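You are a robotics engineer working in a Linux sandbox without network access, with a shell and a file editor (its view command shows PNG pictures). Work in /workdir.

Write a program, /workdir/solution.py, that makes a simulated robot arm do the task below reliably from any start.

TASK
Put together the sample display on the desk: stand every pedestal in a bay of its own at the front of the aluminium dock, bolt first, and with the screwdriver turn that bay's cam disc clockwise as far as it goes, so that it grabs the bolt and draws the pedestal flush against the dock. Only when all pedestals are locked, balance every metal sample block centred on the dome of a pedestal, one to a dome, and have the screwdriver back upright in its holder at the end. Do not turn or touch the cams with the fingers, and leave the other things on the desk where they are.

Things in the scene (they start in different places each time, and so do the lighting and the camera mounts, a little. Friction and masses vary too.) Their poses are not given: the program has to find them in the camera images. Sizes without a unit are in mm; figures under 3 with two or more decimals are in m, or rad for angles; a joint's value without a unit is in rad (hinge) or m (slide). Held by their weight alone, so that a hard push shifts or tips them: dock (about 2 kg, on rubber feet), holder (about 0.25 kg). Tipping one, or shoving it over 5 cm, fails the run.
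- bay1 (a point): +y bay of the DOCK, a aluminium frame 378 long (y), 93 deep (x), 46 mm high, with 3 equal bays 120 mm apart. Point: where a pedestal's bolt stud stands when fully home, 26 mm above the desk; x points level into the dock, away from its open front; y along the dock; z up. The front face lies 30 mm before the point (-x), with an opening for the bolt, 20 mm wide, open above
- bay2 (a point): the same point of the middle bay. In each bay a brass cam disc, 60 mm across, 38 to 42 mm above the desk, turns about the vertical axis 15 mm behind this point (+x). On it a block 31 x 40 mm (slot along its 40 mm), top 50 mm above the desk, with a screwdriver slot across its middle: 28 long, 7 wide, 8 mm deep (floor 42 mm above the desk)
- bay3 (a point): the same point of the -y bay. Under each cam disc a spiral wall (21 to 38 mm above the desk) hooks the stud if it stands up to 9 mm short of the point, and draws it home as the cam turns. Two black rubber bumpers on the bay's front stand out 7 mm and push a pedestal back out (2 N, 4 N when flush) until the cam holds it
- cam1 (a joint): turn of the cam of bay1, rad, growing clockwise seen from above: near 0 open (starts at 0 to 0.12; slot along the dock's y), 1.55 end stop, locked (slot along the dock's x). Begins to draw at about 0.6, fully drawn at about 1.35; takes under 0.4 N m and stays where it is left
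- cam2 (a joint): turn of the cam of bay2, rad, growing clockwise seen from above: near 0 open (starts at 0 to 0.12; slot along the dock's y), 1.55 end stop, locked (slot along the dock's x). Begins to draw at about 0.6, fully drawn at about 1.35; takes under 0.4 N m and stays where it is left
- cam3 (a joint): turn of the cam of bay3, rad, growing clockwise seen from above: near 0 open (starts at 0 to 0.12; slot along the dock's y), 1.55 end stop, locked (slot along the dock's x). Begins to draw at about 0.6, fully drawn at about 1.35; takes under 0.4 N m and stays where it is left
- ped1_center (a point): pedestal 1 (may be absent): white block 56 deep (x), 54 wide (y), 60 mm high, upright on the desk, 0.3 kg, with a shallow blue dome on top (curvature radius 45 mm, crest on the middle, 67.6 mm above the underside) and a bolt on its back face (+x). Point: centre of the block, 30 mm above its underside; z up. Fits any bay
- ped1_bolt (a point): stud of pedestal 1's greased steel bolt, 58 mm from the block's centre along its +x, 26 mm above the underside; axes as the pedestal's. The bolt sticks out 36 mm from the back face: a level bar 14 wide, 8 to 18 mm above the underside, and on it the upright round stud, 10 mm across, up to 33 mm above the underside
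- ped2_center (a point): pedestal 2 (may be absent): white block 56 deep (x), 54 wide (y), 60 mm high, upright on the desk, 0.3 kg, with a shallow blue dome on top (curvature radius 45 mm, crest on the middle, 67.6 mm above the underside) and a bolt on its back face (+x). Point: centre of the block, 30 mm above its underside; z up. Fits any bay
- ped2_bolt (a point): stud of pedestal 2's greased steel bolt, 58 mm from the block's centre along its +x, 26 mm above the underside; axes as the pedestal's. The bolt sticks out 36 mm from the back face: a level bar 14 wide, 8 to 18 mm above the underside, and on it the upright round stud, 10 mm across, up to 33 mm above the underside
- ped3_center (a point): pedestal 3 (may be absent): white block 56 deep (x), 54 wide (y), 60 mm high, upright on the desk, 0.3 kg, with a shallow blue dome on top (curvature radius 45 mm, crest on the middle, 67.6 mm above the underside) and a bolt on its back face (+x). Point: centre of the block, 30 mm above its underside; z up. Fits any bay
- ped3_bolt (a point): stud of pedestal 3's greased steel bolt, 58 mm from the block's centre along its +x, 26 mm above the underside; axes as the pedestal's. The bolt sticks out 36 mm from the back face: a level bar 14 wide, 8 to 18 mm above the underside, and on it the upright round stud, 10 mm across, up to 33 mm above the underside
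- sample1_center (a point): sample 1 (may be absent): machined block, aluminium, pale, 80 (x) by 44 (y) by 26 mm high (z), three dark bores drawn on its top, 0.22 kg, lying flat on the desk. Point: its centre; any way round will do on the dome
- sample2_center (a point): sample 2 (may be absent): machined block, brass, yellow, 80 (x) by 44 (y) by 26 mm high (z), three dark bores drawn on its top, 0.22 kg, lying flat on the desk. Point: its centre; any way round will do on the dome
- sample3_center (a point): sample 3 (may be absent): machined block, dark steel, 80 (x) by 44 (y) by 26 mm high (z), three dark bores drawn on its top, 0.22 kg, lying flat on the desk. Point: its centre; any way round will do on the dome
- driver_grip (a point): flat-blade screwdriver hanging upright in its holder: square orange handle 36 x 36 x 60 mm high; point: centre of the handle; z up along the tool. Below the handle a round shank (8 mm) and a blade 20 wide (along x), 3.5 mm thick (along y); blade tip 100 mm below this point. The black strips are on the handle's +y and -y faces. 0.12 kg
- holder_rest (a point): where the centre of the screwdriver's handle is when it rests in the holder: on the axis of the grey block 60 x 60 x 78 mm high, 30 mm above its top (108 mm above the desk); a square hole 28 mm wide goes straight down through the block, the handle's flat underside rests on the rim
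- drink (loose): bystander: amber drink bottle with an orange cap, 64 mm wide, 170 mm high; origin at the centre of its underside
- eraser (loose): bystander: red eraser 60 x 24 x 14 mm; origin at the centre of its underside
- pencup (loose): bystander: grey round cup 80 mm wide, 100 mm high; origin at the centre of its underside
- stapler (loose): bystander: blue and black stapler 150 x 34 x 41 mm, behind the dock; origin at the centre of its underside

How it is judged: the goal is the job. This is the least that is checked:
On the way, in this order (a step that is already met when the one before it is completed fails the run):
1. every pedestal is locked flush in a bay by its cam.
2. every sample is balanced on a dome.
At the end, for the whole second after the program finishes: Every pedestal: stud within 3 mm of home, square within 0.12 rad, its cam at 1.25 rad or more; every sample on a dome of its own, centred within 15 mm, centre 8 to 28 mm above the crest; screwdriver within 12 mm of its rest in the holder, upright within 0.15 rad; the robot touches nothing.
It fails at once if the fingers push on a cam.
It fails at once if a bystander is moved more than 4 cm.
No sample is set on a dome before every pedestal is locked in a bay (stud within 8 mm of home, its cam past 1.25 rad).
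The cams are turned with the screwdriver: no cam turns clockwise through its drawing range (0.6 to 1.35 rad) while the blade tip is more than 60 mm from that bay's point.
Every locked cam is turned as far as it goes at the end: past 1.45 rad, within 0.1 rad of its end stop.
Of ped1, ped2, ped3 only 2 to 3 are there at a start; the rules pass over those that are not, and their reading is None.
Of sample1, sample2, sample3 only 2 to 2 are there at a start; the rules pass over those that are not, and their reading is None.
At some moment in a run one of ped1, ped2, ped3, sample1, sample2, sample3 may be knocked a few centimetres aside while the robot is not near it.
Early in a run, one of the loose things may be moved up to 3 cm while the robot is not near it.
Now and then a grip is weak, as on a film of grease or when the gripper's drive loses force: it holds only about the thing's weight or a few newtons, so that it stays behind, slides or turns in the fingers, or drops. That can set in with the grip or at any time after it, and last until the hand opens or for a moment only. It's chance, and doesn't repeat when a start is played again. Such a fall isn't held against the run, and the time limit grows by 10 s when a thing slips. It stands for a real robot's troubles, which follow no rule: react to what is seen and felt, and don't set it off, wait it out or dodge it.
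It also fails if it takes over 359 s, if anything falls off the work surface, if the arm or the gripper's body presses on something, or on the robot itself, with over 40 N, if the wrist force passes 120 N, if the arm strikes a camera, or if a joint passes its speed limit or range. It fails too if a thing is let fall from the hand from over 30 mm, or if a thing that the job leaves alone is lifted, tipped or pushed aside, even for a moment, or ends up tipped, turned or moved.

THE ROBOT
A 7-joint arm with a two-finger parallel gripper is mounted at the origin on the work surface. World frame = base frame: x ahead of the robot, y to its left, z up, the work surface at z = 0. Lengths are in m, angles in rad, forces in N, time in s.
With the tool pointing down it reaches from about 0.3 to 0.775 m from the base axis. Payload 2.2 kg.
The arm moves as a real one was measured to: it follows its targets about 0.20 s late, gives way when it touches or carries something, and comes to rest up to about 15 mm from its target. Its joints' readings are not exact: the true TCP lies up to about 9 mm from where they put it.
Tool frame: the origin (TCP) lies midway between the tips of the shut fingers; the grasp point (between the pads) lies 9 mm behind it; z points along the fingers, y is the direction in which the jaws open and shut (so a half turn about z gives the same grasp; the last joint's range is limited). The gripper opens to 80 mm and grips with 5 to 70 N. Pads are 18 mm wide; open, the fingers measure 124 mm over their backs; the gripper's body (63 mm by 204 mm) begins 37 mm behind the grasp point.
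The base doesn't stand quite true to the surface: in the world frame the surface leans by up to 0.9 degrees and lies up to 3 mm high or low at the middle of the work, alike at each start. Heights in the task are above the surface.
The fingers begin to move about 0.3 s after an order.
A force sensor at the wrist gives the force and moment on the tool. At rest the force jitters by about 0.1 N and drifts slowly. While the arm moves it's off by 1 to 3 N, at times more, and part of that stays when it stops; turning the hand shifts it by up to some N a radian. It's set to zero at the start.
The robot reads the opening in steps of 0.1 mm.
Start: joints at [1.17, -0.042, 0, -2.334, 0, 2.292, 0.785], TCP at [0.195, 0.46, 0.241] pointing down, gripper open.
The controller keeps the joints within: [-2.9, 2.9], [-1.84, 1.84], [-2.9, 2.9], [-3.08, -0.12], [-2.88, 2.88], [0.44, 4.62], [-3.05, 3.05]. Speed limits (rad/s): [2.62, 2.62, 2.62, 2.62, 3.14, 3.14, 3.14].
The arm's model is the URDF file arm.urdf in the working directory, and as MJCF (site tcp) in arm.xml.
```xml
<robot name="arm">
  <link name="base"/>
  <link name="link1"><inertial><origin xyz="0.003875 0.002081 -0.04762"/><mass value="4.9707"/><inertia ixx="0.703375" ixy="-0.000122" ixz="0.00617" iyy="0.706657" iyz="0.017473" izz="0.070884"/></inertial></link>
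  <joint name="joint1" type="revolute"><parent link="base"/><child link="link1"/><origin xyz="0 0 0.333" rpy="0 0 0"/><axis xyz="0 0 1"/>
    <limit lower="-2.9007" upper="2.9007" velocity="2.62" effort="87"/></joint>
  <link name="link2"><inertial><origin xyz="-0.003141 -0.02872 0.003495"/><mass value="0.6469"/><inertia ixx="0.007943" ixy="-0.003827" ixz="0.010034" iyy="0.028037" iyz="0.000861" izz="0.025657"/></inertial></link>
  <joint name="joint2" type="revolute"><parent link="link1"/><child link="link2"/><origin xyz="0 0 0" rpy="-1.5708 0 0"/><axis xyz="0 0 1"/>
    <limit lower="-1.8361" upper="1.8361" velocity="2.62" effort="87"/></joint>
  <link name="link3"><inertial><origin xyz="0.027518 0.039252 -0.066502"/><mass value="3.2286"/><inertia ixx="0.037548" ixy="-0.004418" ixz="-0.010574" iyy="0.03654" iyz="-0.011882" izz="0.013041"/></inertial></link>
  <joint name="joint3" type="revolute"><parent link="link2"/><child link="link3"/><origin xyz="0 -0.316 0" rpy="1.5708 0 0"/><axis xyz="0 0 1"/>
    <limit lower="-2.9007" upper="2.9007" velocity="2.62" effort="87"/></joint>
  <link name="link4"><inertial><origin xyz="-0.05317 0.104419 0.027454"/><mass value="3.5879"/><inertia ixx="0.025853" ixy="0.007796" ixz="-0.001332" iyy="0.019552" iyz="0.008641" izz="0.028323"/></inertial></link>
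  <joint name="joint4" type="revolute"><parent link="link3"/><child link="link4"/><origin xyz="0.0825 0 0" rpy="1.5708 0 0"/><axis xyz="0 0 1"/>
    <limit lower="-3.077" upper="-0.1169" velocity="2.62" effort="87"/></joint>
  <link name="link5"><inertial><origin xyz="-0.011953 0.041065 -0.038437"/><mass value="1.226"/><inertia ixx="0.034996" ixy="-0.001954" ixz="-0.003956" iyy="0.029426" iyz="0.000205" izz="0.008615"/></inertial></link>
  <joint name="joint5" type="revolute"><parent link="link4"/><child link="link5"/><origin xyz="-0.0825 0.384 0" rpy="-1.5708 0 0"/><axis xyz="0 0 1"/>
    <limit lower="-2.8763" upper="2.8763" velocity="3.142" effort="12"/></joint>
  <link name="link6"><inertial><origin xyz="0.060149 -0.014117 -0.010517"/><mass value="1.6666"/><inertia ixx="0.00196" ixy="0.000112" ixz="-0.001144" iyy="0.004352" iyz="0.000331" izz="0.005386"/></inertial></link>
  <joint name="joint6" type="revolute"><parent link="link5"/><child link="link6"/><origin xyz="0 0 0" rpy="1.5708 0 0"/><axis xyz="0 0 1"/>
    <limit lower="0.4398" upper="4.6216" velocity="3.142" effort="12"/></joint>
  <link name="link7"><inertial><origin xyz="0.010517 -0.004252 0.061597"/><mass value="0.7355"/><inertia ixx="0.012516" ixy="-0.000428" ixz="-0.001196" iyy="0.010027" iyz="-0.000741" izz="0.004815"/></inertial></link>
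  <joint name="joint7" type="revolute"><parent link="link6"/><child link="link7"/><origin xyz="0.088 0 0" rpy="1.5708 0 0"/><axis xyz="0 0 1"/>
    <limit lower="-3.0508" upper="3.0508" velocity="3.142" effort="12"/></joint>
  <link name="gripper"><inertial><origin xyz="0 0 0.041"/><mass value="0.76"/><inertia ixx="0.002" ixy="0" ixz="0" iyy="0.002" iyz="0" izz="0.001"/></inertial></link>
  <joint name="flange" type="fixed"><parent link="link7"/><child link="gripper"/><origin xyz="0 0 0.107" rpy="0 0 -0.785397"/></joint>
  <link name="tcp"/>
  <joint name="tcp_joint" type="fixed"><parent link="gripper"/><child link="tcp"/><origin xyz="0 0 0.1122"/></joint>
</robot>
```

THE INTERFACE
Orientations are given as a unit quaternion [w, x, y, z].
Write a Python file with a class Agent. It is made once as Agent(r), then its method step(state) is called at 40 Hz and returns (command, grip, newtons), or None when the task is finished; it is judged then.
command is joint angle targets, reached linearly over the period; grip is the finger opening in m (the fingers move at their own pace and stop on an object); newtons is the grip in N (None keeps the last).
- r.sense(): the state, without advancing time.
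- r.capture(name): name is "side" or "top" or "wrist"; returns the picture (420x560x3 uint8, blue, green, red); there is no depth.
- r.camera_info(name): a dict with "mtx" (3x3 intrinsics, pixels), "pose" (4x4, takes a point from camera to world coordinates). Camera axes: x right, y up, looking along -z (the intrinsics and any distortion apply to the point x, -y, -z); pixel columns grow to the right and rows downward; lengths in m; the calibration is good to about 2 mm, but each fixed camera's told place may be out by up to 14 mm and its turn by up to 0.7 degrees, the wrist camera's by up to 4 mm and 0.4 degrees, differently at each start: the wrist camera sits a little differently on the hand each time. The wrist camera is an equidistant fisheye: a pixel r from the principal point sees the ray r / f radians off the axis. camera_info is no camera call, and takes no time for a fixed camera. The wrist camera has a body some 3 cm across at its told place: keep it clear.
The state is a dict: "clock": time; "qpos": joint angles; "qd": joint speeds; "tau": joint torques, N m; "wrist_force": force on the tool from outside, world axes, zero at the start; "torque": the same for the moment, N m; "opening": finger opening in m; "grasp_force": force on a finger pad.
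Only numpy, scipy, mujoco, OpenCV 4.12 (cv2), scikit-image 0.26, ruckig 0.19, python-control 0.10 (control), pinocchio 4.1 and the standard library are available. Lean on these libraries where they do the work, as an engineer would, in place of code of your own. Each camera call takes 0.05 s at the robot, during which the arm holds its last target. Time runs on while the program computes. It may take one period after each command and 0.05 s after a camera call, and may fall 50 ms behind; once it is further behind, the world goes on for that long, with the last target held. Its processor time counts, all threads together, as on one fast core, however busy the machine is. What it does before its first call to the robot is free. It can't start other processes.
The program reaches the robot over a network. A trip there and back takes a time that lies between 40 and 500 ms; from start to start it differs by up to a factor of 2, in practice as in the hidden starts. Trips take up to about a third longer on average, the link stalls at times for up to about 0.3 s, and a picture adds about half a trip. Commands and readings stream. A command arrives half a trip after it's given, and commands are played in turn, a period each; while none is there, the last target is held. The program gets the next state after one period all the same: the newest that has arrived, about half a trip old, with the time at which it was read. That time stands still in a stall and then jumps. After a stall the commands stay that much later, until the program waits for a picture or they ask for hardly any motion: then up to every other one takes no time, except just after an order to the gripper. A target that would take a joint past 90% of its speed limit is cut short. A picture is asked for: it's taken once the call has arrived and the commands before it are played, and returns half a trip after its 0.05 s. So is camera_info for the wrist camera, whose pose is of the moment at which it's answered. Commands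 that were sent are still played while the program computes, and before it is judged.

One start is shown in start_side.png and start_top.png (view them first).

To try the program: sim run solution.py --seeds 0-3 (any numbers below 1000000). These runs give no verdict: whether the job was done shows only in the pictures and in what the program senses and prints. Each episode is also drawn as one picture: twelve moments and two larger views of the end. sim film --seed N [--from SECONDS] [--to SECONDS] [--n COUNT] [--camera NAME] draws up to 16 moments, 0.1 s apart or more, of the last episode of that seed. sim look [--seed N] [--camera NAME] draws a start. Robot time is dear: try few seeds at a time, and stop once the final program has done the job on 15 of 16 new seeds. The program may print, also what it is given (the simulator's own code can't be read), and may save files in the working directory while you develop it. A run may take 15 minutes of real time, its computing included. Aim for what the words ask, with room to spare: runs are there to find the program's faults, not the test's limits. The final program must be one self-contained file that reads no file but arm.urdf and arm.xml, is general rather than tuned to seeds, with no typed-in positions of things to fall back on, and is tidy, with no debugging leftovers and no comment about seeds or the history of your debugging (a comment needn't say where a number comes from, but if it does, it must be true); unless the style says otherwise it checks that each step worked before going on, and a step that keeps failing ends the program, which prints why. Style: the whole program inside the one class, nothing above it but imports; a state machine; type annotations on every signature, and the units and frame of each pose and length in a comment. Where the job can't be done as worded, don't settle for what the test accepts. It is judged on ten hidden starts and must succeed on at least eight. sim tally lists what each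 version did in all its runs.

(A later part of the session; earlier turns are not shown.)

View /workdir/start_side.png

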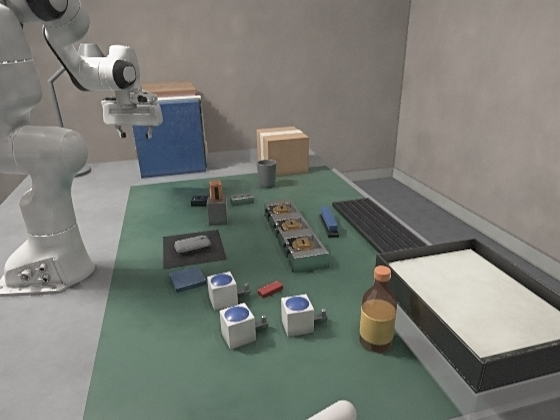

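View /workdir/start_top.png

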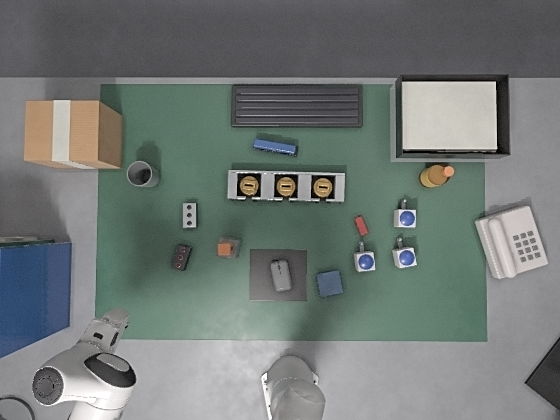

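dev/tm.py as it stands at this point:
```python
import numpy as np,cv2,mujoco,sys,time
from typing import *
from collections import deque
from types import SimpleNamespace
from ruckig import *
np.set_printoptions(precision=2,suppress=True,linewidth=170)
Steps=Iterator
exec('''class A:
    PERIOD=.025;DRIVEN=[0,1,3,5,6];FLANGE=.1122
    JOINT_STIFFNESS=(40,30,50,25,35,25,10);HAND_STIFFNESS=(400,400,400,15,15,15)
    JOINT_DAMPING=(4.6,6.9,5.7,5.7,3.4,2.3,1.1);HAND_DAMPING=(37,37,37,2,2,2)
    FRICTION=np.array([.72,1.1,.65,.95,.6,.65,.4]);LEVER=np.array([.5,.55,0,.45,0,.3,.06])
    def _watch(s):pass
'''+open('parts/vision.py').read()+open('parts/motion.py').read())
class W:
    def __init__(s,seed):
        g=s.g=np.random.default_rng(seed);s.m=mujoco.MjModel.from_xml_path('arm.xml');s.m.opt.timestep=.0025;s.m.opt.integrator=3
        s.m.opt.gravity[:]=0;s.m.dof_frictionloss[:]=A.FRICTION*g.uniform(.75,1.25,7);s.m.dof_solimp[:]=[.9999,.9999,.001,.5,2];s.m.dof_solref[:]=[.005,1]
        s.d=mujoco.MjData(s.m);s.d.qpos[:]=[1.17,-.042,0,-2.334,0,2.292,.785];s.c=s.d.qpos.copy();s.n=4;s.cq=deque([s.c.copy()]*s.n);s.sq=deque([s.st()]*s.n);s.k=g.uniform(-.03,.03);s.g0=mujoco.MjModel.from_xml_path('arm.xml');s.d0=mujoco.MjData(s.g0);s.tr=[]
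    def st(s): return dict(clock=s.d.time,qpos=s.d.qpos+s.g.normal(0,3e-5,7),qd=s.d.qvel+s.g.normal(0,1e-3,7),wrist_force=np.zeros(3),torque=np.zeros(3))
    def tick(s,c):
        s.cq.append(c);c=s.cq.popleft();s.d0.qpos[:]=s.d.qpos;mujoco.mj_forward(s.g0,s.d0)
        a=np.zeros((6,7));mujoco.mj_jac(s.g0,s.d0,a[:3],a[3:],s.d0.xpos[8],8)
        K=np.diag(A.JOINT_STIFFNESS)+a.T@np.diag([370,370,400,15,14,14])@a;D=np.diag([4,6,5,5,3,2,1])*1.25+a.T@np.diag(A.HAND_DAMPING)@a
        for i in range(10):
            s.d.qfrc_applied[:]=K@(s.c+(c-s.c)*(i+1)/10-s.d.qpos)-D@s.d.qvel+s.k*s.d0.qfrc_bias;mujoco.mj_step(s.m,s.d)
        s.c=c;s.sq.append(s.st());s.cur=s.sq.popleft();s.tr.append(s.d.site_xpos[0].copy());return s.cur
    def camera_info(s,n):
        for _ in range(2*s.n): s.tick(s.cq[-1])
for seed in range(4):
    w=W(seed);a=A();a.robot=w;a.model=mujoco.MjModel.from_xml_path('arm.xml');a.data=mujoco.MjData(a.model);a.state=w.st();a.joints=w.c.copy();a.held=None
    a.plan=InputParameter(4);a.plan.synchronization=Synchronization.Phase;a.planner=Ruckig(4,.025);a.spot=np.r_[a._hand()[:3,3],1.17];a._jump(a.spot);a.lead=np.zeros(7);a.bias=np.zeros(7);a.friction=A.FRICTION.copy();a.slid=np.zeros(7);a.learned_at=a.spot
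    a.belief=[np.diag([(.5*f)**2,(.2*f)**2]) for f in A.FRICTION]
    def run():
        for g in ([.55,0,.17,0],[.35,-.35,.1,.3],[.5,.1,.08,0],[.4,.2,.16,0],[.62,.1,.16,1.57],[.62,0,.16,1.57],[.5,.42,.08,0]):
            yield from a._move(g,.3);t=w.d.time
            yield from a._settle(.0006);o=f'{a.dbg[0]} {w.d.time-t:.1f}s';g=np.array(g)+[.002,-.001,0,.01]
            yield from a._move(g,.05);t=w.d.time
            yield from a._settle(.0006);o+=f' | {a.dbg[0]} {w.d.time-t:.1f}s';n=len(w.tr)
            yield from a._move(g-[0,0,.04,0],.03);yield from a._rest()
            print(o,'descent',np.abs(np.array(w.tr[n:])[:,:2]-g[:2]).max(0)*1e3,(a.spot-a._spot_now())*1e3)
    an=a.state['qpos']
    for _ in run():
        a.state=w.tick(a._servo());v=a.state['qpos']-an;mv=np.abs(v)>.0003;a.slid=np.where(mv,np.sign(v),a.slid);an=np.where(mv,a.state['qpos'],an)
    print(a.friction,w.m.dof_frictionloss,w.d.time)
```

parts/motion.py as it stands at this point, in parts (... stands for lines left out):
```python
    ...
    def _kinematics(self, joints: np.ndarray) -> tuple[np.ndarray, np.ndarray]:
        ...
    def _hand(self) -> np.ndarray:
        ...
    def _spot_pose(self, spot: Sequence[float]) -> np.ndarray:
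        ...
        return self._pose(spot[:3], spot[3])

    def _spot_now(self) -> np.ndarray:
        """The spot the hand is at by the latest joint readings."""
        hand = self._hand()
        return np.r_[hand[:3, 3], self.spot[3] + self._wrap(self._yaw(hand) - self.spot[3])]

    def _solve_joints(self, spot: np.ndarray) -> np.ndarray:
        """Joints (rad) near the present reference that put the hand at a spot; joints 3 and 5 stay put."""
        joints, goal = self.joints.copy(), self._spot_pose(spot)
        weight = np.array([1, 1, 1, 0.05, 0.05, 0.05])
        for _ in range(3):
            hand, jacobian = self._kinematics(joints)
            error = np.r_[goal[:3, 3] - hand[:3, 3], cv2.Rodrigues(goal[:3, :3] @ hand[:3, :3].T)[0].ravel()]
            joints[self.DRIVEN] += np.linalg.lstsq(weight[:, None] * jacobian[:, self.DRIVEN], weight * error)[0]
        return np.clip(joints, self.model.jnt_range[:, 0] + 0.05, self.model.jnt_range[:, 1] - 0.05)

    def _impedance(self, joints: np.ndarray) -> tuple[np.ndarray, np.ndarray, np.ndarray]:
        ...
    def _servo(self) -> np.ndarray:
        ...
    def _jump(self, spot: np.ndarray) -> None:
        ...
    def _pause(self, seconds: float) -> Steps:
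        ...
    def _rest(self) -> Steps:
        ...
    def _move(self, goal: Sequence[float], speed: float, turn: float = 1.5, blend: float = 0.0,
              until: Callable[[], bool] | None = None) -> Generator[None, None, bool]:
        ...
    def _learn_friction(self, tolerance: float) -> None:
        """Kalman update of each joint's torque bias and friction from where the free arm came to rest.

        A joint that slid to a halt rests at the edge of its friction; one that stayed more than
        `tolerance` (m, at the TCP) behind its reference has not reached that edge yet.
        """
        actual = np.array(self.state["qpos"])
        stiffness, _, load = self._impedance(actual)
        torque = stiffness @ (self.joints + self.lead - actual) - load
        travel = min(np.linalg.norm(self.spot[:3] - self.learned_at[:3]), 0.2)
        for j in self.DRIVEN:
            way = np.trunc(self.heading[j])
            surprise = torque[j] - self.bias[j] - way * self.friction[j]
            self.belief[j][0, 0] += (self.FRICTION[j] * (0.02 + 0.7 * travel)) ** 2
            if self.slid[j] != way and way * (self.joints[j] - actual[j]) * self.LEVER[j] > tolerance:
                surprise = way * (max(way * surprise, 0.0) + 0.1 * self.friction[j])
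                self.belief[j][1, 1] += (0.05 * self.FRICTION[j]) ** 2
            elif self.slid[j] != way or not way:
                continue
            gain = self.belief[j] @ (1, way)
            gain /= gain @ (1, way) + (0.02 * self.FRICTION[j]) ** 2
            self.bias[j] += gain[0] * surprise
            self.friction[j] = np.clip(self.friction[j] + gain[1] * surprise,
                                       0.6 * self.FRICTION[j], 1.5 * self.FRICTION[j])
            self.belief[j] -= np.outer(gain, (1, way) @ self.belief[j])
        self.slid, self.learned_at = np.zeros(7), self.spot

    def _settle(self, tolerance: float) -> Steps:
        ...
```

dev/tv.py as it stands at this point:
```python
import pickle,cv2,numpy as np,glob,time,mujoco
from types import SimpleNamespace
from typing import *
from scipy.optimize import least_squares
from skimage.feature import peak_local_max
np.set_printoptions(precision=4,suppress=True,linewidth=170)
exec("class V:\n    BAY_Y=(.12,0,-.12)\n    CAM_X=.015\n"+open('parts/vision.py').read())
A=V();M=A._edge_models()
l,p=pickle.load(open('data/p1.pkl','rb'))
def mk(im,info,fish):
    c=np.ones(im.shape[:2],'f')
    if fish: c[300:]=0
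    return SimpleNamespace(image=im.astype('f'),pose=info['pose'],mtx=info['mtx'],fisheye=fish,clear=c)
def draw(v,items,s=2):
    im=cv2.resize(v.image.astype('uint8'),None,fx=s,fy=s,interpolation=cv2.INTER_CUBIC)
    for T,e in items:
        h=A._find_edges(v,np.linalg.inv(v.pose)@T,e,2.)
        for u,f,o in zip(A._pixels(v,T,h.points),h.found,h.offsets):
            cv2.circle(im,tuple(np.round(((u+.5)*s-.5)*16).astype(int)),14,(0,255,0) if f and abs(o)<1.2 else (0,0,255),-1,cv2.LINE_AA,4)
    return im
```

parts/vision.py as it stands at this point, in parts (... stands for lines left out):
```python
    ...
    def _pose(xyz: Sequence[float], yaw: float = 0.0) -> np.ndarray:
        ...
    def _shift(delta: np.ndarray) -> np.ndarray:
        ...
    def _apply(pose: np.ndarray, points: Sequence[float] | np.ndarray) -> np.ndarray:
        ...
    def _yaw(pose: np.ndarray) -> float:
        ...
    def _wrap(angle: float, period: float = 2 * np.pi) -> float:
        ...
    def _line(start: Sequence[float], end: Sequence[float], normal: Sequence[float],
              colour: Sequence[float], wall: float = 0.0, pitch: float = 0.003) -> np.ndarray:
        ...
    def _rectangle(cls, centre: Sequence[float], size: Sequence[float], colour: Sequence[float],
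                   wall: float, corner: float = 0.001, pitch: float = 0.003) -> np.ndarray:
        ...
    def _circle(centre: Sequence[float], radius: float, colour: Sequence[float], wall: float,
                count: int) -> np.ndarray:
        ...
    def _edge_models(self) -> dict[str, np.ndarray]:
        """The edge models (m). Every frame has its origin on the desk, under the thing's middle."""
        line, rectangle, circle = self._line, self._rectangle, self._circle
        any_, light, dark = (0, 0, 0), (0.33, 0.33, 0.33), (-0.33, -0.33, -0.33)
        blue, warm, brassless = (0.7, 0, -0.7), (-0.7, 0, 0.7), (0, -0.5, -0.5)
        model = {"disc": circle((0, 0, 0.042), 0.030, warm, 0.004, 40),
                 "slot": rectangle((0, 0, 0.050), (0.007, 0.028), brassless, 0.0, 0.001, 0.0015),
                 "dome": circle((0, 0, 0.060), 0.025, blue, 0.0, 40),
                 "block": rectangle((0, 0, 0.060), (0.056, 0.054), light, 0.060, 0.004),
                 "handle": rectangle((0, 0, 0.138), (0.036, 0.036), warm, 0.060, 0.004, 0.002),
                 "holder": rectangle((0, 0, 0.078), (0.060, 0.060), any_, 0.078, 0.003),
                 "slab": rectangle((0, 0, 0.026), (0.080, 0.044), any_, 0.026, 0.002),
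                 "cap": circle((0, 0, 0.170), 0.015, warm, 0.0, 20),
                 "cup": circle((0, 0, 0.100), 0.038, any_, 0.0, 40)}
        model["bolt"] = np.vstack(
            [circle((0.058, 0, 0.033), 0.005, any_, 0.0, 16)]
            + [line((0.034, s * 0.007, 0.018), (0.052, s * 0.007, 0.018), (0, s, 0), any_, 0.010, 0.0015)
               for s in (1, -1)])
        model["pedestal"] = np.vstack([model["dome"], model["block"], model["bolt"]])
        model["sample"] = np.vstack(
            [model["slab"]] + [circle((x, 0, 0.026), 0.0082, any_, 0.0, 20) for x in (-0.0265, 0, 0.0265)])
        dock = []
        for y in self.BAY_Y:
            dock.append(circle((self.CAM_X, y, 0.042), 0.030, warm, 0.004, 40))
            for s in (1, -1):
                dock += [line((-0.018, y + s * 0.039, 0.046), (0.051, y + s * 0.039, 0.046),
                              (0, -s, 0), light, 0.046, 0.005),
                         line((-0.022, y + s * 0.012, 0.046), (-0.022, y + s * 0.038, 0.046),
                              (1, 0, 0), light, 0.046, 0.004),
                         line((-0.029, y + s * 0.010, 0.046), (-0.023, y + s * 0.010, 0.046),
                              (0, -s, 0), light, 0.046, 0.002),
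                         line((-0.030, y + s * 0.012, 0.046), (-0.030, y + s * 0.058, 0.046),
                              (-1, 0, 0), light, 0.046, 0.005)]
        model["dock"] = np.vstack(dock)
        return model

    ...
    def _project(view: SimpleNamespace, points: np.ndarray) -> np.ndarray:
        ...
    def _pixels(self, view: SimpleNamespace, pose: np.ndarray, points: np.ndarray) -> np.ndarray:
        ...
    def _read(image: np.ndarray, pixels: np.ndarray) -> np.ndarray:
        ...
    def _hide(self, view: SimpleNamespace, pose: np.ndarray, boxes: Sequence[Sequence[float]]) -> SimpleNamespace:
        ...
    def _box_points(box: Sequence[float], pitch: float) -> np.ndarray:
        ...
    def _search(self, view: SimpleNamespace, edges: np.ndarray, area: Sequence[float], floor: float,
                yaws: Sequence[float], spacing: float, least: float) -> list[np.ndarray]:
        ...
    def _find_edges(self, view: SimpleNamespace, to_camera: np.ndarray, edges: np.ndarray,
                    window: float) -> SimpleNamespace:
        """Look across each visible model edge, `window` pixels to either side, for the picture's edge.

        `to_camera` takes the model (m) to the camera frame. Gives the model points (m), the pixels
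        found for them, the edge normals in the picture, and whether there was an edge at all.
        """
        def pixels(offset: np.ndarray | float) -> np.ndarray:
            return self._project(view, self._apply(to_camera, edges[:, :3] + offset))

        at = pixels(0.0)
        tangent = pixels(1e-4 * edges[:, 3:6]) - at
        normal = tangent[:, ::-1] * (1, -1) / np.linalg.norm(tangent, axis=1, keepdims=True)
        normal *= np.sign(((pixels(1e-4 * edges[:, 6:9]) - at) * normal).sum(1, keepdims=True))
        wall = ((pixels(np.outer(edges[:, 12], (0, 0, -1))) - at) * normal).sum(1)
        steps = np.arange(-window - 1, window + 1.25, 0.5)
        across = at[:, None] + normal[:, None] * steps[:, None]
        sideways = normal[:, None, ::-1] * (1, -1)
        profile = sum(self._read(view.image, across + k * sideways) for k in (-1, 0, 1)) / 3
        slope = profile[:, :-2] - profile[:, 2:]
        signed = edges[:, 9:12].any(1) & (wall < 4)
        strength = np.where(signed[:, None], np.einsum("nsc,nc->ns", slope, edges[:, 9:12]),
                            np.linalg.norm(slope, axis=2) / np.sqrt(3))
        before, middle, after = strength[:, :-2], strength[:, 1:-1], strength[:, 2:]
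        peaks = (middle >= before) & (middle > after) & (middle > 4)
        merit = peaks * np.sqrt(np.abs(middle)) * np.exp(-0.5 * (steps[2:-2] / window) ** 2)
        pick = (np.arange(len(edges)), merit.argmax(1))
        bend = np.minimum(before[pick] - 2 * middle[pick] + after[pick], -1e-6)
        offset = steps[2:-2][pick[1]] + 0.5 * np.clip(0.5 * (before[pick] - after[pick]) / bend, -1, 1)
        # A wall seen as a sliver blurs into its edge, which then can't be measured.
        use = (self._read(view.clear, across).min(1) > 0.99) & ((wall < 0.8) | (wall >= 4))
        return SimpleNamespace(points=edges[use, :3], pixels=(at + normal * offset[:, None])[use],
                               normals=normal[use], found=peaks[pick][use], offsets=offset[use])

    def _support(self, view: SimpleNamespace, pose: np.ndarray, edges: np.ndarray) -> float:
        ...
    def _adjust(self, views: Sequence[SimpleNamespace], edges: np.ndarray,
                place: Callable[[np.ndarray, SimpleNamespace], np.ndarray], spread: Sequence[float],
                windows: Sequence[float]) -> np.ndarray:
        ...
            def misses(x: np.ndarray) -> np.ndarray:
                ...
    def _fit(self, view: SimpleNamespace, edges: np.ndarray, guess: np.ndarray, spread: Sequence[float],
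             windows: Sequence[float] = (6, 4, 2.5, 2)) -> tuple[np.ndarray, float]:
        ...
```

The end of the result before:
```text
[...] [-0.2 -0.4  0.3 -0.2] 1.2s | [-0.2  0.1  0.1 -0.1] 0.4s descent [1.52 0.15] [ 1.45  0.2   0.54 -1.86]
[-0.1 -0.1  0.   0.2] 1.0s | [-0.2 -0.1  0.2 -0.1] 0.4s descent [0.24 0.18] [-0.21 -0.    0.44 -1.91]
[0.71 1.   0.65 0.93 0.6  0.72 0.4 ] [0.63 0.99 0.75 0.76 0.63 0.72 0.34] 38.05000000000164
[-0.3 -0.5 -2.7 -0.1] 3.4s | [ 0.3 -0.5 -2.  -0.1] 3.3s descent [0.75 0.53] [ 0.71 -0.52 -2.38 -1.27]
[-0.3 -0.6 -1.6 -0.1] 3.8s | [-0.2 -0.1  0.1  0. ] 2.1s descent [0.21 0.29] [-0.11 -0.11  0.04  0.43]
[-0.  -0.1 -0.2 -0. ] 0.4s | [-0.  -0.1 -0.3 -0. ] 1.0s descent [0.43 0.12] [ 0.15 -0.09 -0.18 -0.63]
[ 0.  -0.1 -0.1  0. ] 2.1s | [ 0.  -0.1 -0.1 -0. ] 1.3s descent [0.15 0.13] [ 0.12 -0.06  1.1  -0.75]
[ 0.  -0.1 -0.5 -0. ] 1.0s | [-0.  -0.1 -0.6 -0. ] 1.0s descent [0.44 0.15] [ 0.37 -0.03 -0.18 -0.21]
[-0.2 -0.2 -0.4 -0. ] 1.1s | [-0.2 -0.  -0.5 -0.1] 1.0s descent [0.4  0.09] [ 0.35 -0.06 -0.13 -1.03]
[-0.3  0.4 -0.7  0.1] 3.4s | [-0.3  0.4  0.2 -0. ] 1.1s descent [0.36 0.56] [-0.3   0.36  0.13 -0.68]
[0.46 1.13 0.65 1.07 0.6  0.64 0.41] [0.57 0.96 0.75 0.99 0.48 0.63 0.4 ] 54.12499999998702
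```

```bash
cd /workdir; python - <<'E'
s=open('parts/motion.py').read()
a=s.index("            way = np.trunc");b=s.index("            gain = self.belief[j] @")
s=s[:a]+'''            self.belief[j][0, 0] += (self.FRICTION[j] * (0.02 + 0.7 * travel)) ** 2
            slid = self.slid[j] != 0 and self.slid[j] * self.heading[j] >= 0
            way = self.slid[j] if slid else np.trunc(self.heading[j])
            surprise = torque[j] - self.bias[j] - way * self.friction[j]
            if not slid:
                if way * (self.joints[j] - actual[j]) * self.LEVER[j] < tolerance:
                    continue
                surprise = way * (max(way * surprise, 0.0) + 0.1 * self.friction[j])
                self.belief[j][1, 1] += (0.05 * self.FRICTION[j]) ** 2
'''+s[b:]
open('parts/motion.py','w').write(s)
E
python dev/tm.py
```

```text
[-0.  -0.   0.1 -0.1] 2.2s | [-0.  -0.3 -0.   0.1] 0.4s descent [1.1  0.24] [ 0.94 -0.25  0.25  1.46]
[ 0.1  0.  -0.2  0. ] 0.4s | [ 0.4  0.2 -0.2  0. ] 0.4s descent [0.98 0.47] [ 0.6  -0.01  0.03  0.38]
[ 0.  -0.   0.1 -0.1] 0.4s | [ 0.  -0.1  0.   0. ] 0.4s descent [0.89 0.09] [0.4  0.04 0.2  0.6 ]
[ 0.   0.5 -0.1  0.1] 1.3s | [-0.1  0.  -0.1  0. ] 0.4s descent [0.91 0.51] [0.7  0.41 0.21 0.43]
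[-0.1 -0.  -0.   0. ] 1.2s | [-0.  0.  0.  0.] 0.4s descent [1.14 0.2 ] [ 1.06  0.17  0.26 -0.03]
[-0.5 -0.2 -0.1 -0. ] 1.0s | [-0.3 -0.1 -0.   0. ] 1.2s descent [0.37 0.08] [ 0.25 -0.11  0.24  0.05]
[ 0.1 -0.4  0.3 -0. ] 0.4s | [-0.5  0.3 -0.1  0. ] 0.4s descent [0.45 0.63] [-0.33  0.42  0.14  0.67]
[0.74 0.95 0.65 0.75 0.6  0.75 0.43] [0.77 0.97 0.5  0.72 0.69 0.78 0.42] 38.800000000000956
[-0.   0.1 -0.  -0.2] 1.1s | [-0.  -0.3  0.1  0.2] 0.4s descent [1.52 0.3 ] [-1.51 -0.29  0.37  3.38]
[-0.1  0.2  0.   0.1] 0.4s | [ 0.1 -0.  -0.  -0. ] 0.4s descent [0.22 0.15] [-0.05  0.14  0.35 -0.03]
[ 0.   0.   0.1 -0.1] 0.4s | [-0.  -0.1 -0.   0.1] 0.4s descent [0.25 0.15] [-0.1  -0.18  0.4   1.23]
[-0.2  0.4  0.   0.1] 1.4s | [ 0.4  0.2 -0.3  0.1] 0.4s descent [0.49 0.24] [0.35 0.16 0.2  1.34]
[-0.1 -0.   0.5  0. ] 0.5s | [-0.1 -0.1  0.  -0. ] 0.4s descent [0.41 0.07] [ 0.34  0.04  0.45 -0.06]
[-0.7 -0.2 -0.  -0. ] 3.3s | [-0.3  0.  -0.   0. ] 2.1s descent [0.34 0.  ] [ 0.28 -0.03  0.26  0.12]
[ 0.2 -0.2  0.1 -0.1] 0.4s | [-0.1  0.4 -0.1  0.1] 0.4s descent [0.24 0.58] [-0.28  0.31  0.19  1.29]
[0.68 1.32 0.65 1.18 0.6  0.62 0.47] [0.72 1.35 0.53 1.16 0.54 0.63 0.47] 40.29999999999959
[-0.1 -0.2  0.1  0.1] 2.0s | [-0.   0.1 -0.1 -0.2] 0.4s descent [0.85 0.15] [ 0.79  0.12  0.29 -3.76]
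[0.  0.1 0.2 0. ] 0.4s | [ 0.1  0.  -0.1 -0. ] 0.4s descent [0.56 0.42] [ 0.3  -0.2   0.04 -0.15]
[ 0.1 -0.  -0.1 -0. ] 0.4s | [ 0.1 -0.2 -0.   0. ] 0.4s descent [0.64 0.17] [ 0.29 -0.1   0.14  0.09]
[ 0.1 -0.3  0.2 -0. ] 0.6s | [-0.2  0.4 -0.2  0. ] 0.4s descent [0.49 0.68] [0.46 0.62 0.19 0.37]
[ 0.   0.  -0.1  0. ] 0.5s | [-0.1 -0.  -0.  -0. ] 0.4s descent [0.83 0.11] [ 0.79  0.11  0.32 -0.14]
[-0.4  0.4 -0.1  0. ] 0.4s | [ 0.1 -0.2 -0.2 -0. ] 1.8s descent [0.63 0.23] [ 0.59 -0.24  0.19 -0.12]
[-0.3  0.4 -0.   0.1] 1.0s | [ 0.1  0.2 -0.1  0. ] 0.4s descent [0.27 0.29] [-0.    0.04  0.15  0.21]
[0.6  0.98 0.65 0.77 0.6  0.72 0.35] [0.63 0.99 0.75 0.76 0.63 0.72 0.34] 37.82500000000184
[-0.   0.1  0.  -0. ] 2.5s | [ 0.2 -0.1  0.   0. ] 2.2s descent [1.09 0.13] [-1.03 -0.14  0.13  0.16]
[0.2 0.  0.4 0. ] 0.4s | [ 0.2 -0.  -0.  -0. ] 0.4s descent [0.37 0.2 ] [ 0.21  0.   -0.02  0.04]
[ 0.2  0.  -0.2 -0. ] 0.4s | [ 0.  -0.2 -0.1  0. ] 0.4s descent [0.4  0.21] [ 0.15 -0.16  0.14  0.34]
[-0.3  0.2 -0.1  0.1] 1.2s | [ 0.1  0.2 -0.4  0. ] 0.4s descent [0.49 0.38] [ 0.47  0.39 -0.06  0.39]
[0.1 0.  0.3 0. ] 1.2s | [-0.1 -0.  -0.3 -0. ] 0.4s descent [0.36 0.06] [ 0.34  0.04  0.31 -0.05]
[-0.8  0.1 -0.  -0. ] 3.3s | [-0.2  0.  -0.  -0. ] 2.1s descent [0.52 0.01] [ 0.49  0.01  0.12 -0.04]
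[-0.1  0.2 -0.   0. ] 1.6s | [ 0.4  0.2 -0.   0. ] 1.1s descent [0.39 0.2 ] [0.15 0.01 0.02 0.06]
[0.56 0.91 0.65 1.02 0.6  0.62 0.41] [0.57 0.96 0.75 0.99 0.48 0.63 0.4 ] 45.8999999999945
```

```bash
cd /workdir; python - <<'E'
s=open('parts/vision.py').read()
s=s.replace('''        model["sample"] = np.vstack(
            [model["slab"]] + [circle((x, 0, 0.026), 0.0082, any_, 0.0, 20) for x in (-0.0265, 0, 0.0265)])
''','''        model["sample"] = np.vstack(
            [model["slab"]] + [circle((x, 0, 0.026), 0.0083, any_, 0.0, 20) for x in (-0.0264, 0, 0.0264)])
        model["sample on mat"] = np.vstack([model["sample"], rectangle((0, 0, 0.026), (0.080, 0.044), (0, -2, 2), 0.0)])
        model["held pedestal"] = np.vstack(
            [model["bolt"], line((0.028, -0.024, 0), (0.028, -0.010, 0), (1, 0, -1), any_, 0.0, 0.002),
             line((0.028, 0.012, 0), (0.028, 0.024, 0), (1, 0, -1), any_, 0.0, 0.002),
             line((0.0275, -0.024, 0.0595), (0.0275, 0.024, 0.0595), (1, 0, 0), any_)]
            + [line((0.0275, s * 0.027, 0.004), (0.0275, s * 0.027, 0.056), (0, s, 0), any_) for s in (1, -1)])
        model["held driver"] = np.vstack(
            [line((0.010, s * 0.00175, 0.009), (0.010, s * 0.00175, 0.025), (0, s, 0), any_, 0.0, 0.001) for s in (1, -1)]
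            + [line((0.018, -0.014, 0.078), (0.018, 0.014, 0.078), (1, 0, -1), warm, 0.0, 0.002)]
            + [line((0.017, s * 0.018, 0.082), (0.017, s * 0.018, 0.130), (0, s, 0), warm) for s in (1, -1)])
''')
s=s.replace('''(0.080, 0.044), any_, 0.026, 0.002)''','''(0.079, 0.043), any_, 0.026, 0.002)''')
s=s.replace('''        model["pedestal"] = np.vstack([model["dome"], model["block"], model["bolt"]])''','''        model["top"] = np.vstack([model["dome"], model["block"]])
        model["pedestal"] = np.vstack([model["top"], model["bolt"]])''')
s=s.replace('''        # A wall seen''','''        offset -= 0.25 * np.tanh(slope[:, 1:-1].mean(2)[pick] / 10)  # blur lets the brighter side spread
        # A wall seen''')
open('parts/vision.py','w').write(s)
E
cat > parts/head.py <<'E'
from __future__ import annotations

from collections import Counter, deque
from itertools import combinations, product
from types import SimpleNamespace
from typing import Any, Callable, Generator, Iterator, Sequence

import cv2
import mujoco
import numpy as np
from ruckig import InputParameter, OutputParameter, Result, Ruckig, Synchronization
from scipy.optimize import least_squares
from skimage.feature import peak_local_max


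class Agent:
    """Locks the pedestals in the dock with the screwdriver, then balances the samples on the domes.

    A state machine: each state is a generator that yields once per control period and returns the
    next state. A failed check raises RuntimeError, which leads to the `recover` state.

    Lengths are in m, angles in rad, forces in N. Poses are 4x4 matrices. Frames:
      world   the robot's base frame, as the joint readings have it
      hand    at the TCP; x towards the wrist camera, y along the jaws' travel, z up the fingers
      thing   on the desk under the thing's middle, axes as in the task (the screwdriver: as in its holder)
      dock    on the desk under the middle bay's point; x into the dock, y along it
    A `spot` is (x, y, z, yaw) of the upright hand frame in the world. A `box` is (x0, x1, y0, y1, z0, z1).
    """

    Steps = Iterator[None]
    State = Generator[None, None, str]

    PERIOD = 0.025  # s
    MAX_FAILURES = 4  # of one state

    # The arm's controller, and its joints' dry friction.
    JOINT_STIFFNESS = (40, 30, 50, 25, 35, 25, 10)  # N m/rad
    JOINT_DAMPING = (4.6, 6.9, 5.7, 5.7, 3.4, 2.3, 1.1)  # N m s/rad
    HAND_STIFFNESS = (380, 380, 400, 15, 15, 15)  # N/m and N m/rad, world axes, at the flange
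    HAND_DAMPING = (37, 37, 37, 2, 2, 2)  # N s/m and N m s/rad, likewise
    FRICTION = np.array([0.72, 1.1, 0.65, 0.95, 0.6, 0.65, 0.4])  # N m
    LEVER = np.array([0.5, 0.55, 0, 0.45, 0, 0.3, 0.06])  # m moved at the work per rad of each driven joint
    DRIVEN = [0, 1, 3, 5, 6]  # the joints that an upright hand needs
    FLANGE = 0.1122  # m above the TCP, hand frame

    # Boxes (m, hand frame) round the gripper's body, the wrist camera and the wrist.
    HAND_BOXES = ((-0.032, 0.032, -0.102, 0.102, 0.046, 0.112), (0.030, 0.098, -0.037, 0.001, 0.074, 0.112),
                  (-0.055, 0.055, -0.055, 0.055, 0.112, 0.200))

    BAY_Y = (0.120, 0.0, -0.120)  # m, dock frame
    CAM_X = 0.015  # m, the cams' axes, dock frame
    CAM_STOP = 1.55  # rad, clockwise from above
    BLADE_PLAY = 0.18  # rad that the blade turns in the slot, from its middle, before it bears
    STUD = (0.058, 0.0, 0.0)  # m, under the stud, pedestal frame
    CREST = 0.0676  # m, pedestal frame
    TIP = (0.0, 0.0, 0.008)  # m, blade tip, screwdriver frame
    SAMPLES = 2

    # Per thing: mass (kg), width between the jaws (m), TCP height for the grasp (m, thing's frame),
    # grip (N), edge model while held, and boxes round it (m, thing's frame).
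    THINGS = {
        "pedestal": SimpleNamespace(mass=0.30, width=0.054, height=0.030, newtons=60, edges="held pedestal", boxes=(
            (-0.028, 0.028, -0.027, 0.027, 0.0, 0.068), (0.028, 0.064, -0.007, 0.007, 0.008, 0.033))),
        "sample": SimpleNamespace(mass=0.22, width=0.044, height=0.008, newtons=50, edges="sample", boxes=(
            (-0.040, 0.040, -0.022, 0.022, 0.0, 0.026),)),
        "driver": SimpleNamespace(mass=0.12, width=0.036, height=0.100, newtons=70, edges="held driver", boxes=(
            (-0.018, 0.018, -0.018, 0.018, 0.078, 0.138), (-0.010, 0.010, -0.004, 0.004, 0.008, 0.078))),
    }

    def __init__(self, r: Any) -> None:
        """Set up the models, and start from where the arm stands."""
        cv2.setNumThreads(1)
        self.model = mujoco.MjModel.from_xml_path("arm.xml")
        self.data = mujoco.MjData(self.model)
        self.edges = self._edge_models()
        self.planner, self.plan = Ruckig(4, self.PERIOD), InputParameter(4)
        self.plan.synchronization = Synchronization.Phase

        self.robot = r
        info = r.camera_info("wrist")
        self.state = r.sense()
        self.joints = np.array(self.state["qpos"])  # rad, the joint reference
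        hand = self._hand()
        self.wrist_mtx = np.array(info["mtx"])
        self.mount = np.linalg.inv(hand) @ info["pose"]  # wrist camera's pose, hand frame
        self.park = np.r_[hand[:3, 3], self._yaw(hand)]  # spot out of the top camera's way
        self._jump(self.park)
        self.opening, self.newtons = 0.080, 30.0  # m, N

        self.lead = np.zeros(7)  # rad by which the targets lead the reference
        self.bias, self.friction = np.zeros(7), self.FRICTION.copy()  # N m
        self.belief = [np.diag([0.5 * f, 0.15 * f]) ** 2 for f in self.FRICTION]  # covariance of those two
        self.slid = np.zeros(7)  # the way each joint last slid, and from where (rad)
        self.slid_from = self.joints.copy()
        self.learned_at = self.park  # spot
        self.wrenches: deque[np.ndarray] = deque(maxlen=3)  # N and N m, world axes
        self.tare = np.zeros(6)

        self.top_offset = np.zeros(3)  # m, world: correction to the top camera's told place
        self.dock = np.eye(4)  # pose, world
        self.holder = np.eye(4)  # pose, world
        self.driver: np.ndarray | None = None  # pose, world, while it rests in the holder
        self.bystanders: dict[str, np.ndarray] = {}  # poses, world
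        self.loose: dict[str, list[np.ndarray]] = {"pedestal": [], "sample": []}  # poses, world
        self.pedestals = 0
        # Per bay: its y (m, dock frame), its cam's turn (rad), the poses (dock frame) of its pedestal and sample.
        self.bays = [SimpleNamespace(y=y, cam=0.0, pedestal=None, sample=None) for y in self.BAY_Y]
        self.bay = self.bays[0]  # the one being worked on
        self.held: SimpleNamespace | None = None
        self.machine = self._run()

    def step(self, state: dict[str, Any]) -> tuple[np.ndarray, float, float] | None:
        """One control period: joint targets (rad), finger opening (m) and grip (N), or None at the end."""
        self.state = state
        self.wrenches.append(np.r_[state["wrist_force"], state["torque"]])
        travel = state["qpos"] - self.slid_from
        self.slid = np.where(np.abs(travel) > 0.0003, np.sign(travel), self.slid)
        self.slid_from = np.where(np.abs(travel) > 0.0003, state["qpos"], self.slid_from)
        try:
            next(self.machine)
        except StopIteration:
            return None
        return self._servo(), self.opening, self.newtons

E
cat > parts/task.py <<'E'
    # ------------------------------------------------------------------ state machine

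    def _run(self) -> Steps:
        """Run the states until the job is done or one of them keeps failing."""
        states = {"calibrate": self._calibrate, "survey": self._survey, "inspect": self._inspect,
                  "fetch pedestal": self._fetch_pedestal, "seat pedestal": self._seat_pedestal,
                  "fetch driver": self._fetch_driver, "lock cam": self._lock_cam,
                  "return driver": self._return_driver, "fetch sample": self._fetch_sample,
                  "balance sample": self._balance_sample, "recover": self._recover}
        failures: Counter[str] = Counter()
        name = "calibrate"
        while name != "done":
            print(f"{self.state['clock']:6.1f} s  {name}")
            try:
                name = yield from states[name]()
            except RuntimeError as error:
                failures[name] += 1
                print(f"{self.state['clock']:6.1f} s  {name} failed: {error}")
                yield from self._brake()
                if failures[name] >= self.MAX_FAILURES:
                    print(f"Giving up: '{name}' failed {failures[name]} times, last because {error}.")
                    return
                name = "calibrate" if name == "calibrate" else "recover"
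        print(f"{self.state['clock']:6.1f} s  done")

    def _next_job(self) -> str:
        """The state that the scene calls for."""
        filled = [bay for bay in self.bays if bay.pedestal is not None]
        if len(filled) < self.pedestals:
            return "fetch pedestal"
        if any(not self._locked(bay) for bay in filled):
            return "fetch driver"
        if sum(bay.sample is not None for bay in filled) < self.SAMPLES:
            return "fetch sample"
        return "done"

    def _calibrate(self) -> State:
        """Find the dock, and the wrist camera's true mount by turning the hand above it; then list the things."""
        yield from self._travel(self.park, 0.15)
        yield from self._rest()
        top = self._top_view()
        seen_from_top = self._find_dock(top, self._desk_area(), 0.0)
        views = []
        for turn in (1.4, 0.0, -1.4):
            yield from self._travel(np.r_[seen_from_top[:2, 3], 0.18, self._yaw(seen_from_top) + turn], 0.18)
            yield from self._settle(0.005)
            views.append(self._wrist_view())
        guess = self._find_dock(views[1], self._area(seen_from_top, 0.2), 0.0)
        guess, _ = self._fit(views[1:2], self.edges["dock"], guess, [0.01] * 3 + [0.02] * 3, (12, 8, 4))

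        def mount(x: np.ndarray) -> np.ndarray:
            return self._pose(x[6:9]) @ self.mount @ self._shift(np.r_[0, 0, 0, x[9:]])

        x = self._adjust(views, self.edges["dock"],
                         lambda x, view: np.linalg.inv(view.hand @ mount(x)) @ guess @ self._shift(x),
                         [0.01] * 3 + [0.02] * 3 + [0.003, 0.003, 0.001] + [0.004, 0.004, 0.001], (12, 8, 4, 2.5, 2))
        self.dock = guess @ self._shift(x)
        for view in views:
            view.pose = view.hand @ mount(x)
        self._require(min(self._support(view, self.dock, self.edges["dock"]) for view in views) > 0.6,
                      "the wrist camera's views of the dock disagree")
        self.mount = mount(x)
        self.log("mount", x[6:9] * 1e3, x[9:] * 57.3)  # DEV
        offset = self.dock[:3, 3] - seen_from_top[:3, 3]
        self.top_offset += offset
        top.pose[:3, 3] += offset
        self._list_things(top)
        return self._next_job()

    def _survey(self) -> State:
        """Move aside and list anew what lies on the desk."""
        yield from self._travel(self.park, 0.15)
        yield from self._rest()
        self._list_things(self._top_view())
        return "inspect"

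    def _inspect(self) -> State:
        """Look at the whole dock from above: cams, pedestals in the bays, samples on the domes."""
        yield from self._travel(self._dock_spot((-0.070, 0.018, 0.175)), 0.12)
        yield from self._settle(0.005)
        view = self._wrist_view()
        self._track_dock(view)
        for bay in self.bays:
            bay.cam = self._read_cam(view, bay)
            bay.sample = self._read_sample(view, bay) if self._locked(bay) else None
            if bay.sample is None:
                self._read_pedestal(view, bay)
            self.log("bay", bay.y, round(bay.cam, 3), None if bay.pedestal is None else self.show(bay.pedestal @ self._pose((0.058, 0, 0)), bay.y), None if bay.sample is None else self.show(np.linalg.inv(bay.pedestal) @ bay.sample))  # DEV
        for kind, poses in self.loose.items():
            placed = [self.dock @ getattr(bay, kind) for bay in self.bays if getattr(bay, kind) is not None]
            self.loose[kind] = [pose for pose in poses if all(self._apart(pose, other) > 0.035 for other in placed)]
        return self._next_job()

    def _fetch_pedestal(self) -> State:
        """Pick up the loose pedestal that is nearest the dock, and choose its bay."""
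        self._require(bool(self.loose["pedestal"]), "a pedestal is neither in a bay nor standing on the desk")
        self.loose["pedestal"].sort(key=lambda pose: self._apart(pose, self.dock))
        pose, view = yield from self._locate("pedestal", self.loose["pedestal"].pop(0))
        spot = self._plan_grasp("pedestal", pose)
        self._require(spot is not None, "there is no room for the hand round the pedestal")
        stud = self._apply(np.linalg.inv(self.dock) @ pose, self.STUD)  # m, dock frame
        free = [bay for bay in self.bays if bay.pedestal is None and bay.cam < 0.4]
        self._require(bool(free), "no open bay is left")
        wanted = self.pedestals - sum(bay.pedestal is not None for bay in self.bays)
        entered = [bay for bay in free if abs(stud[1] - bay.y) < 0.015 and -0.025 < stud[0] < 0.01]
        # Of the bays farthest from the holder, the one farthest from the pedestal is filled first.
        roomy = sorted(free, key=lambda bay: -self._apart(self.dock @ self._pose((0, bay.y, 0)), self.holder))
        self.bay = entered[0] if entered else max(roomy[:wanted], key=lambda bay: abs(stud[1] - bay.y))
        yield from self._grasp("pedestal", pose, view, spot)
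        if entered:  # the stud is under the cam disc: it has to come out level
            yield from self._move(self.spot + (0, 0, 0.001, 0), 0.02)
            yield from self._move(self.spot - np.r_[(stud[0] + 0.026) * self.dock[:3, 0], 0], 0.02)
        yield from self._lift(0.015)
        return "seat pedestal"

    def _seat_pedestal(self) -> State:
        """Lower the bolt into the bay's opening, slide the stud under the cam and let go."""
        def aim(short: float, height: float) -> np.ndarray:
            """Spot that has the stud `short` (m) of home and the underside `height` (m) above the desk."""
            return self._aim(self.STUD, self.dock @ self._pose((-short, self.bay.y, height)))

        entry = 0.027  # m short of home: between the front wall's face and the cam disc
        yield from self._travel(aim(entry, 0.050), self.dock[2, 3] + 0.075)
        yield from self._settle(0.002)
        self._track_work()
        yield from self._align(lambda: aim(entry, 0.046), 0.0007)
        yield from self._touch_down(aim(entry, 0.0), 0.006, 0.006, "the desk in front of the bay")
        yield from self._move(self.spot + (0, 0, 0.0015, 0), 0.02)
        yield from self._settle(0.001)
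        self._track_work()
        # Let go when the bumpers are barely pressed: from deeper they would throw the pedestal back out of reach.
        slide = np.r_[(aim(0.005, 0.0) - aim(entry, 0.0))[:3], 0]
        start = aim(entry, 0.0)
        start[2] = self.spot[2]
        yield from self._move(start, 0.02)
        blocked = yield from self._move(start + slide, 0.02, until=lambda: self._push(self.dock[:3, 0]) > 7.0)
        yield from self._rest()
        self._require(not blocked, "the bolt does not slide into the bay")
        yield from self._move(self.spot - (0, 0, 0.008, 0), 0.008, until=lambda: self._push((0, 0, -1)) > 1.5)
        yield from self._release()
        self.bay.pedestal = self._pose((-0.064, self.bay.y, 0))
        return "inspect"

    def _fetch_driver(self) -> State:
        """Take the screwdriver out of its holder by the faces with the black strips."""
        self._require(self.driver is not None, "the screwdriver is not in its holder")
        pose, view = yield from self._locate("driver", self.driver)
        self._track_holder(view, pose)
        for _ in range(2):
            spot = self._reachable(np.r_[pose[:2, 3], pose[2, 3] + self.THINGS["driver"].height, self._yaw(pose)])
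            yield from self._travel(spot + (0, 0, 0.060, 0), 0.12)
            yield from self._rest()
            face = self._pixels(self._wrist_view(), pose, self._box_points((0.018, 0.018, -0.003, 0.003, 0.10, 0.12), 0.002))
            colour = self._read(self._wrist_view().image, face[None]).mean((0, 1))
            if colour[2] > 1.5 * colour[0]:
                break
            pose = pose @ self._pose((0, 0, 0), np.pi / 2)
        self.driver = None
        yield from self._grasp("driver", pose, view, spot)
        yield from self._lift(0.020)
        yield from self._move(self.spot + (0, 0, 0.065, 0), 0.15, blend=0.2)
        return "lock cam"

    def _lock_cam(self) -> State:
        """Put the blade in the slot of the next open cam that has a pedestal, and turn it to its stop."""
        todo = [bay for bay in self.bays if bay.pedestal is not None and not self._locked(bay)]
        if not todo:
            return "return driver"
        bay = todo[-1]

        def aim(height: float, cam: float, back: float = 0.0) -> np.ndarray:
            """Spot that has the blade along the slot at `cam` (rad), `back` (m) off its middle, tip at `height` (m)."""
            slot = self.dock @ self._pose((self.CAM_X, bay.y, height), np.pi / 2 - cam)
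            return self._aim(self.TIP, slot @ self._pose((-back, 0, 0)))

        yield from self._travel(aim(0.062, bay.cam, 0.022), 0.0)
        yield from self._settle(0.002)
        view = self._track_work()
        bay.cam = self._read_cam(view, bay)
        self._read_pedestal(view, bay)
        self._require(bay.pedestal is not None, "the pedestal is no longer in its bay")
        yield from self._align(lambda: aim(0.056, bay.cam), 0.0005)
        self._track_work()  # DEV
        yield from self._touch_down(aim(0.042, bay.cam), 0.012, 0.004, "the floor of the slot")
        yield from self._move(self.spot + (0, 0, 0.001, 0), 0.02)
        yield from self._rest()
        depth = self.spot[2] - aim(0.042, bay.cam)[2]  # m

        def stopped() -> bool:
            return self._wrench()[5] > 0.55

        end = self.CAM_STOP + self.BLADE_PLAY
        for cam in np.arange(bay.cam + 0.3, end - 0.25, 0.3):
            yield from self._move(aim(0.042 + depth, cam), 0.02, turn=0.6, blend=0.3)
        hit = yield from self._move(aim(0.042 + depth, end - 0.10), 0.02, turn=0.6, until=stopped)
        if not hit:
            hit = yield from self._move(aim(0.042 + depth, end + 0.15), 0.02, turn=0.07, until=stopped)
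        self.log("turned", hit, self._yaw(self.dock) + np.pi / 2 - self.spot[3], self._wrench())  # DEV
        yield from self._move(aim(0.042 + depth, self.CAM_STOP), 0.02, turn=0.6)
        yield from self._rest()
        yield from self._move(self.spot + (0, 0, 0.018, 0), 0.05)
        yield from self._move(aim(0.062, self.CAM_STOP, 0.022), 0.1)
        yield from self._settle(0.002)
        bay.cam = self._read_cam(self._track_work(), bay)
        self.log("cam", bay.cam)  # DEV
        self._require(self._locked(bay), f"the cam stands at {bay.cam:.2f} rad")
        return "lock cam"

    def _return_driver(self) -> State:
        """Hang the screwdriver back in its holder and check that it rests there."""
        def aim(height: float) -> np.ndarray:
            """Spot that has the blade square on the holder's axis, tip at `height` (m, holder frame)."""
            return self._aim(self.TIP, self.holder @ self._pose((0, 0, height)))

        yield from self._travel(aim(0.095), 0.0)
        yield from self._settle(0.002)
        view = self._wrist_view()
        self._track_grip(view)
        self._track_holder(self._hide_load(view), self.holder)
        yield from self._align(lambda: aim(0.088), 0.001)
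        yield from self._touch_down(aim(self.TIP[2]), 0.008, 0.008, "the holder's rim")
        yield from self._release()
        self.driver = self.holder
        yield from self._move(self.spot + (0, 0, 0.070, 0), 0.15)
        yield from self._rest()
        pose, support = self._fit([self._wrist_view()], self.edges["handle"], self.holder,
                                  (0.004, 0.004, 0.002, 0.005, 0.005, 0.1))
        self.log("driver rests", self.show(np.linalg.inv(self.holder) @ pose), support)  # DEV
        self._require(support > 0.5 and self._apart(pose, self.holder) < 0.006, "the screwdriver is not in its rest")
        return "inspect"

    def _fetch_sample(self) -> State:
        """Pick up a sample, pushing it clear first if the hand has no room round it."""
        self._require(bool(self.loose["sample"]), "a sample is neither on a dome nor lying on the desk")
        self.loose["sample"].sort(key=lambda pose: -self._apart(pose, self.holder))
        pose = self.loose["sample"].pop(0)
        for _ in range(3):
            pose, view = yield from self._locate("sample", pose)
            spot = self._plan_grasp("sample", pose)
            if spot is not None:
                yield from self._grasp("sample", pose, view, spot)
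                yield from self._lift(0.015)
                return "balance sample"
            pose = yield from self._push_clear(pose)
        raise RuntimeError("there is no room for the hand round the sample")

    def _balance_sample(self) -> State:
        """Set the sample's middle on the crest of a free dome, gently, and let go."""
        free = [bay for bay in self.bays if bay.pedestal is not None and bay.sample is None]
        bay = max(free, key=lambda bay: self._apart(self.dock @ bay.pedestal, self.holder))

        def aim(height: float) -> np.ndarray:
            """Spot that has the middle of the sample's underside `height` (m) above the crest."""
            return self._aim((0, 0, 0), self.dock @ self._pose(self._apply(bay.pedestal, (0, 0, self.CREST + height))))

        yield from self._travel(aim(0.015), 0.08)
        yield from self._settle(0.002)
        self._track_work()
        yield from self._align(lambda: aim(0.007), 0.0005)
        yield from self._touch_down(aim(0.0), 0.007, 0.006, "the dome", 0.006, 1.0)
        self.log("on dome", (self._spot_now() - aim(0.0)) * 1e3)  # DEV
        yield from self._release()
        bay.sample = bay.pedestal @ self._pose((0, 0, self.CREST))
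        yield from self._move(self.spot + (0, 0, 0.030, 0), 0.05, blend=0.3)
        return "inspect"

    def _recover(self) -> State:
        """Empty the hand in a safe place, then take stock."""
        if self.held is not None and abs(self.state["opening"] - self.held.width) < 0.006:
            if self.held.kind == "driver":
                return "return driver"
            yield from self._travel(self.held.taken_at + (0, 0, 0.030, 0), 0.08)
            yield from self._rest()
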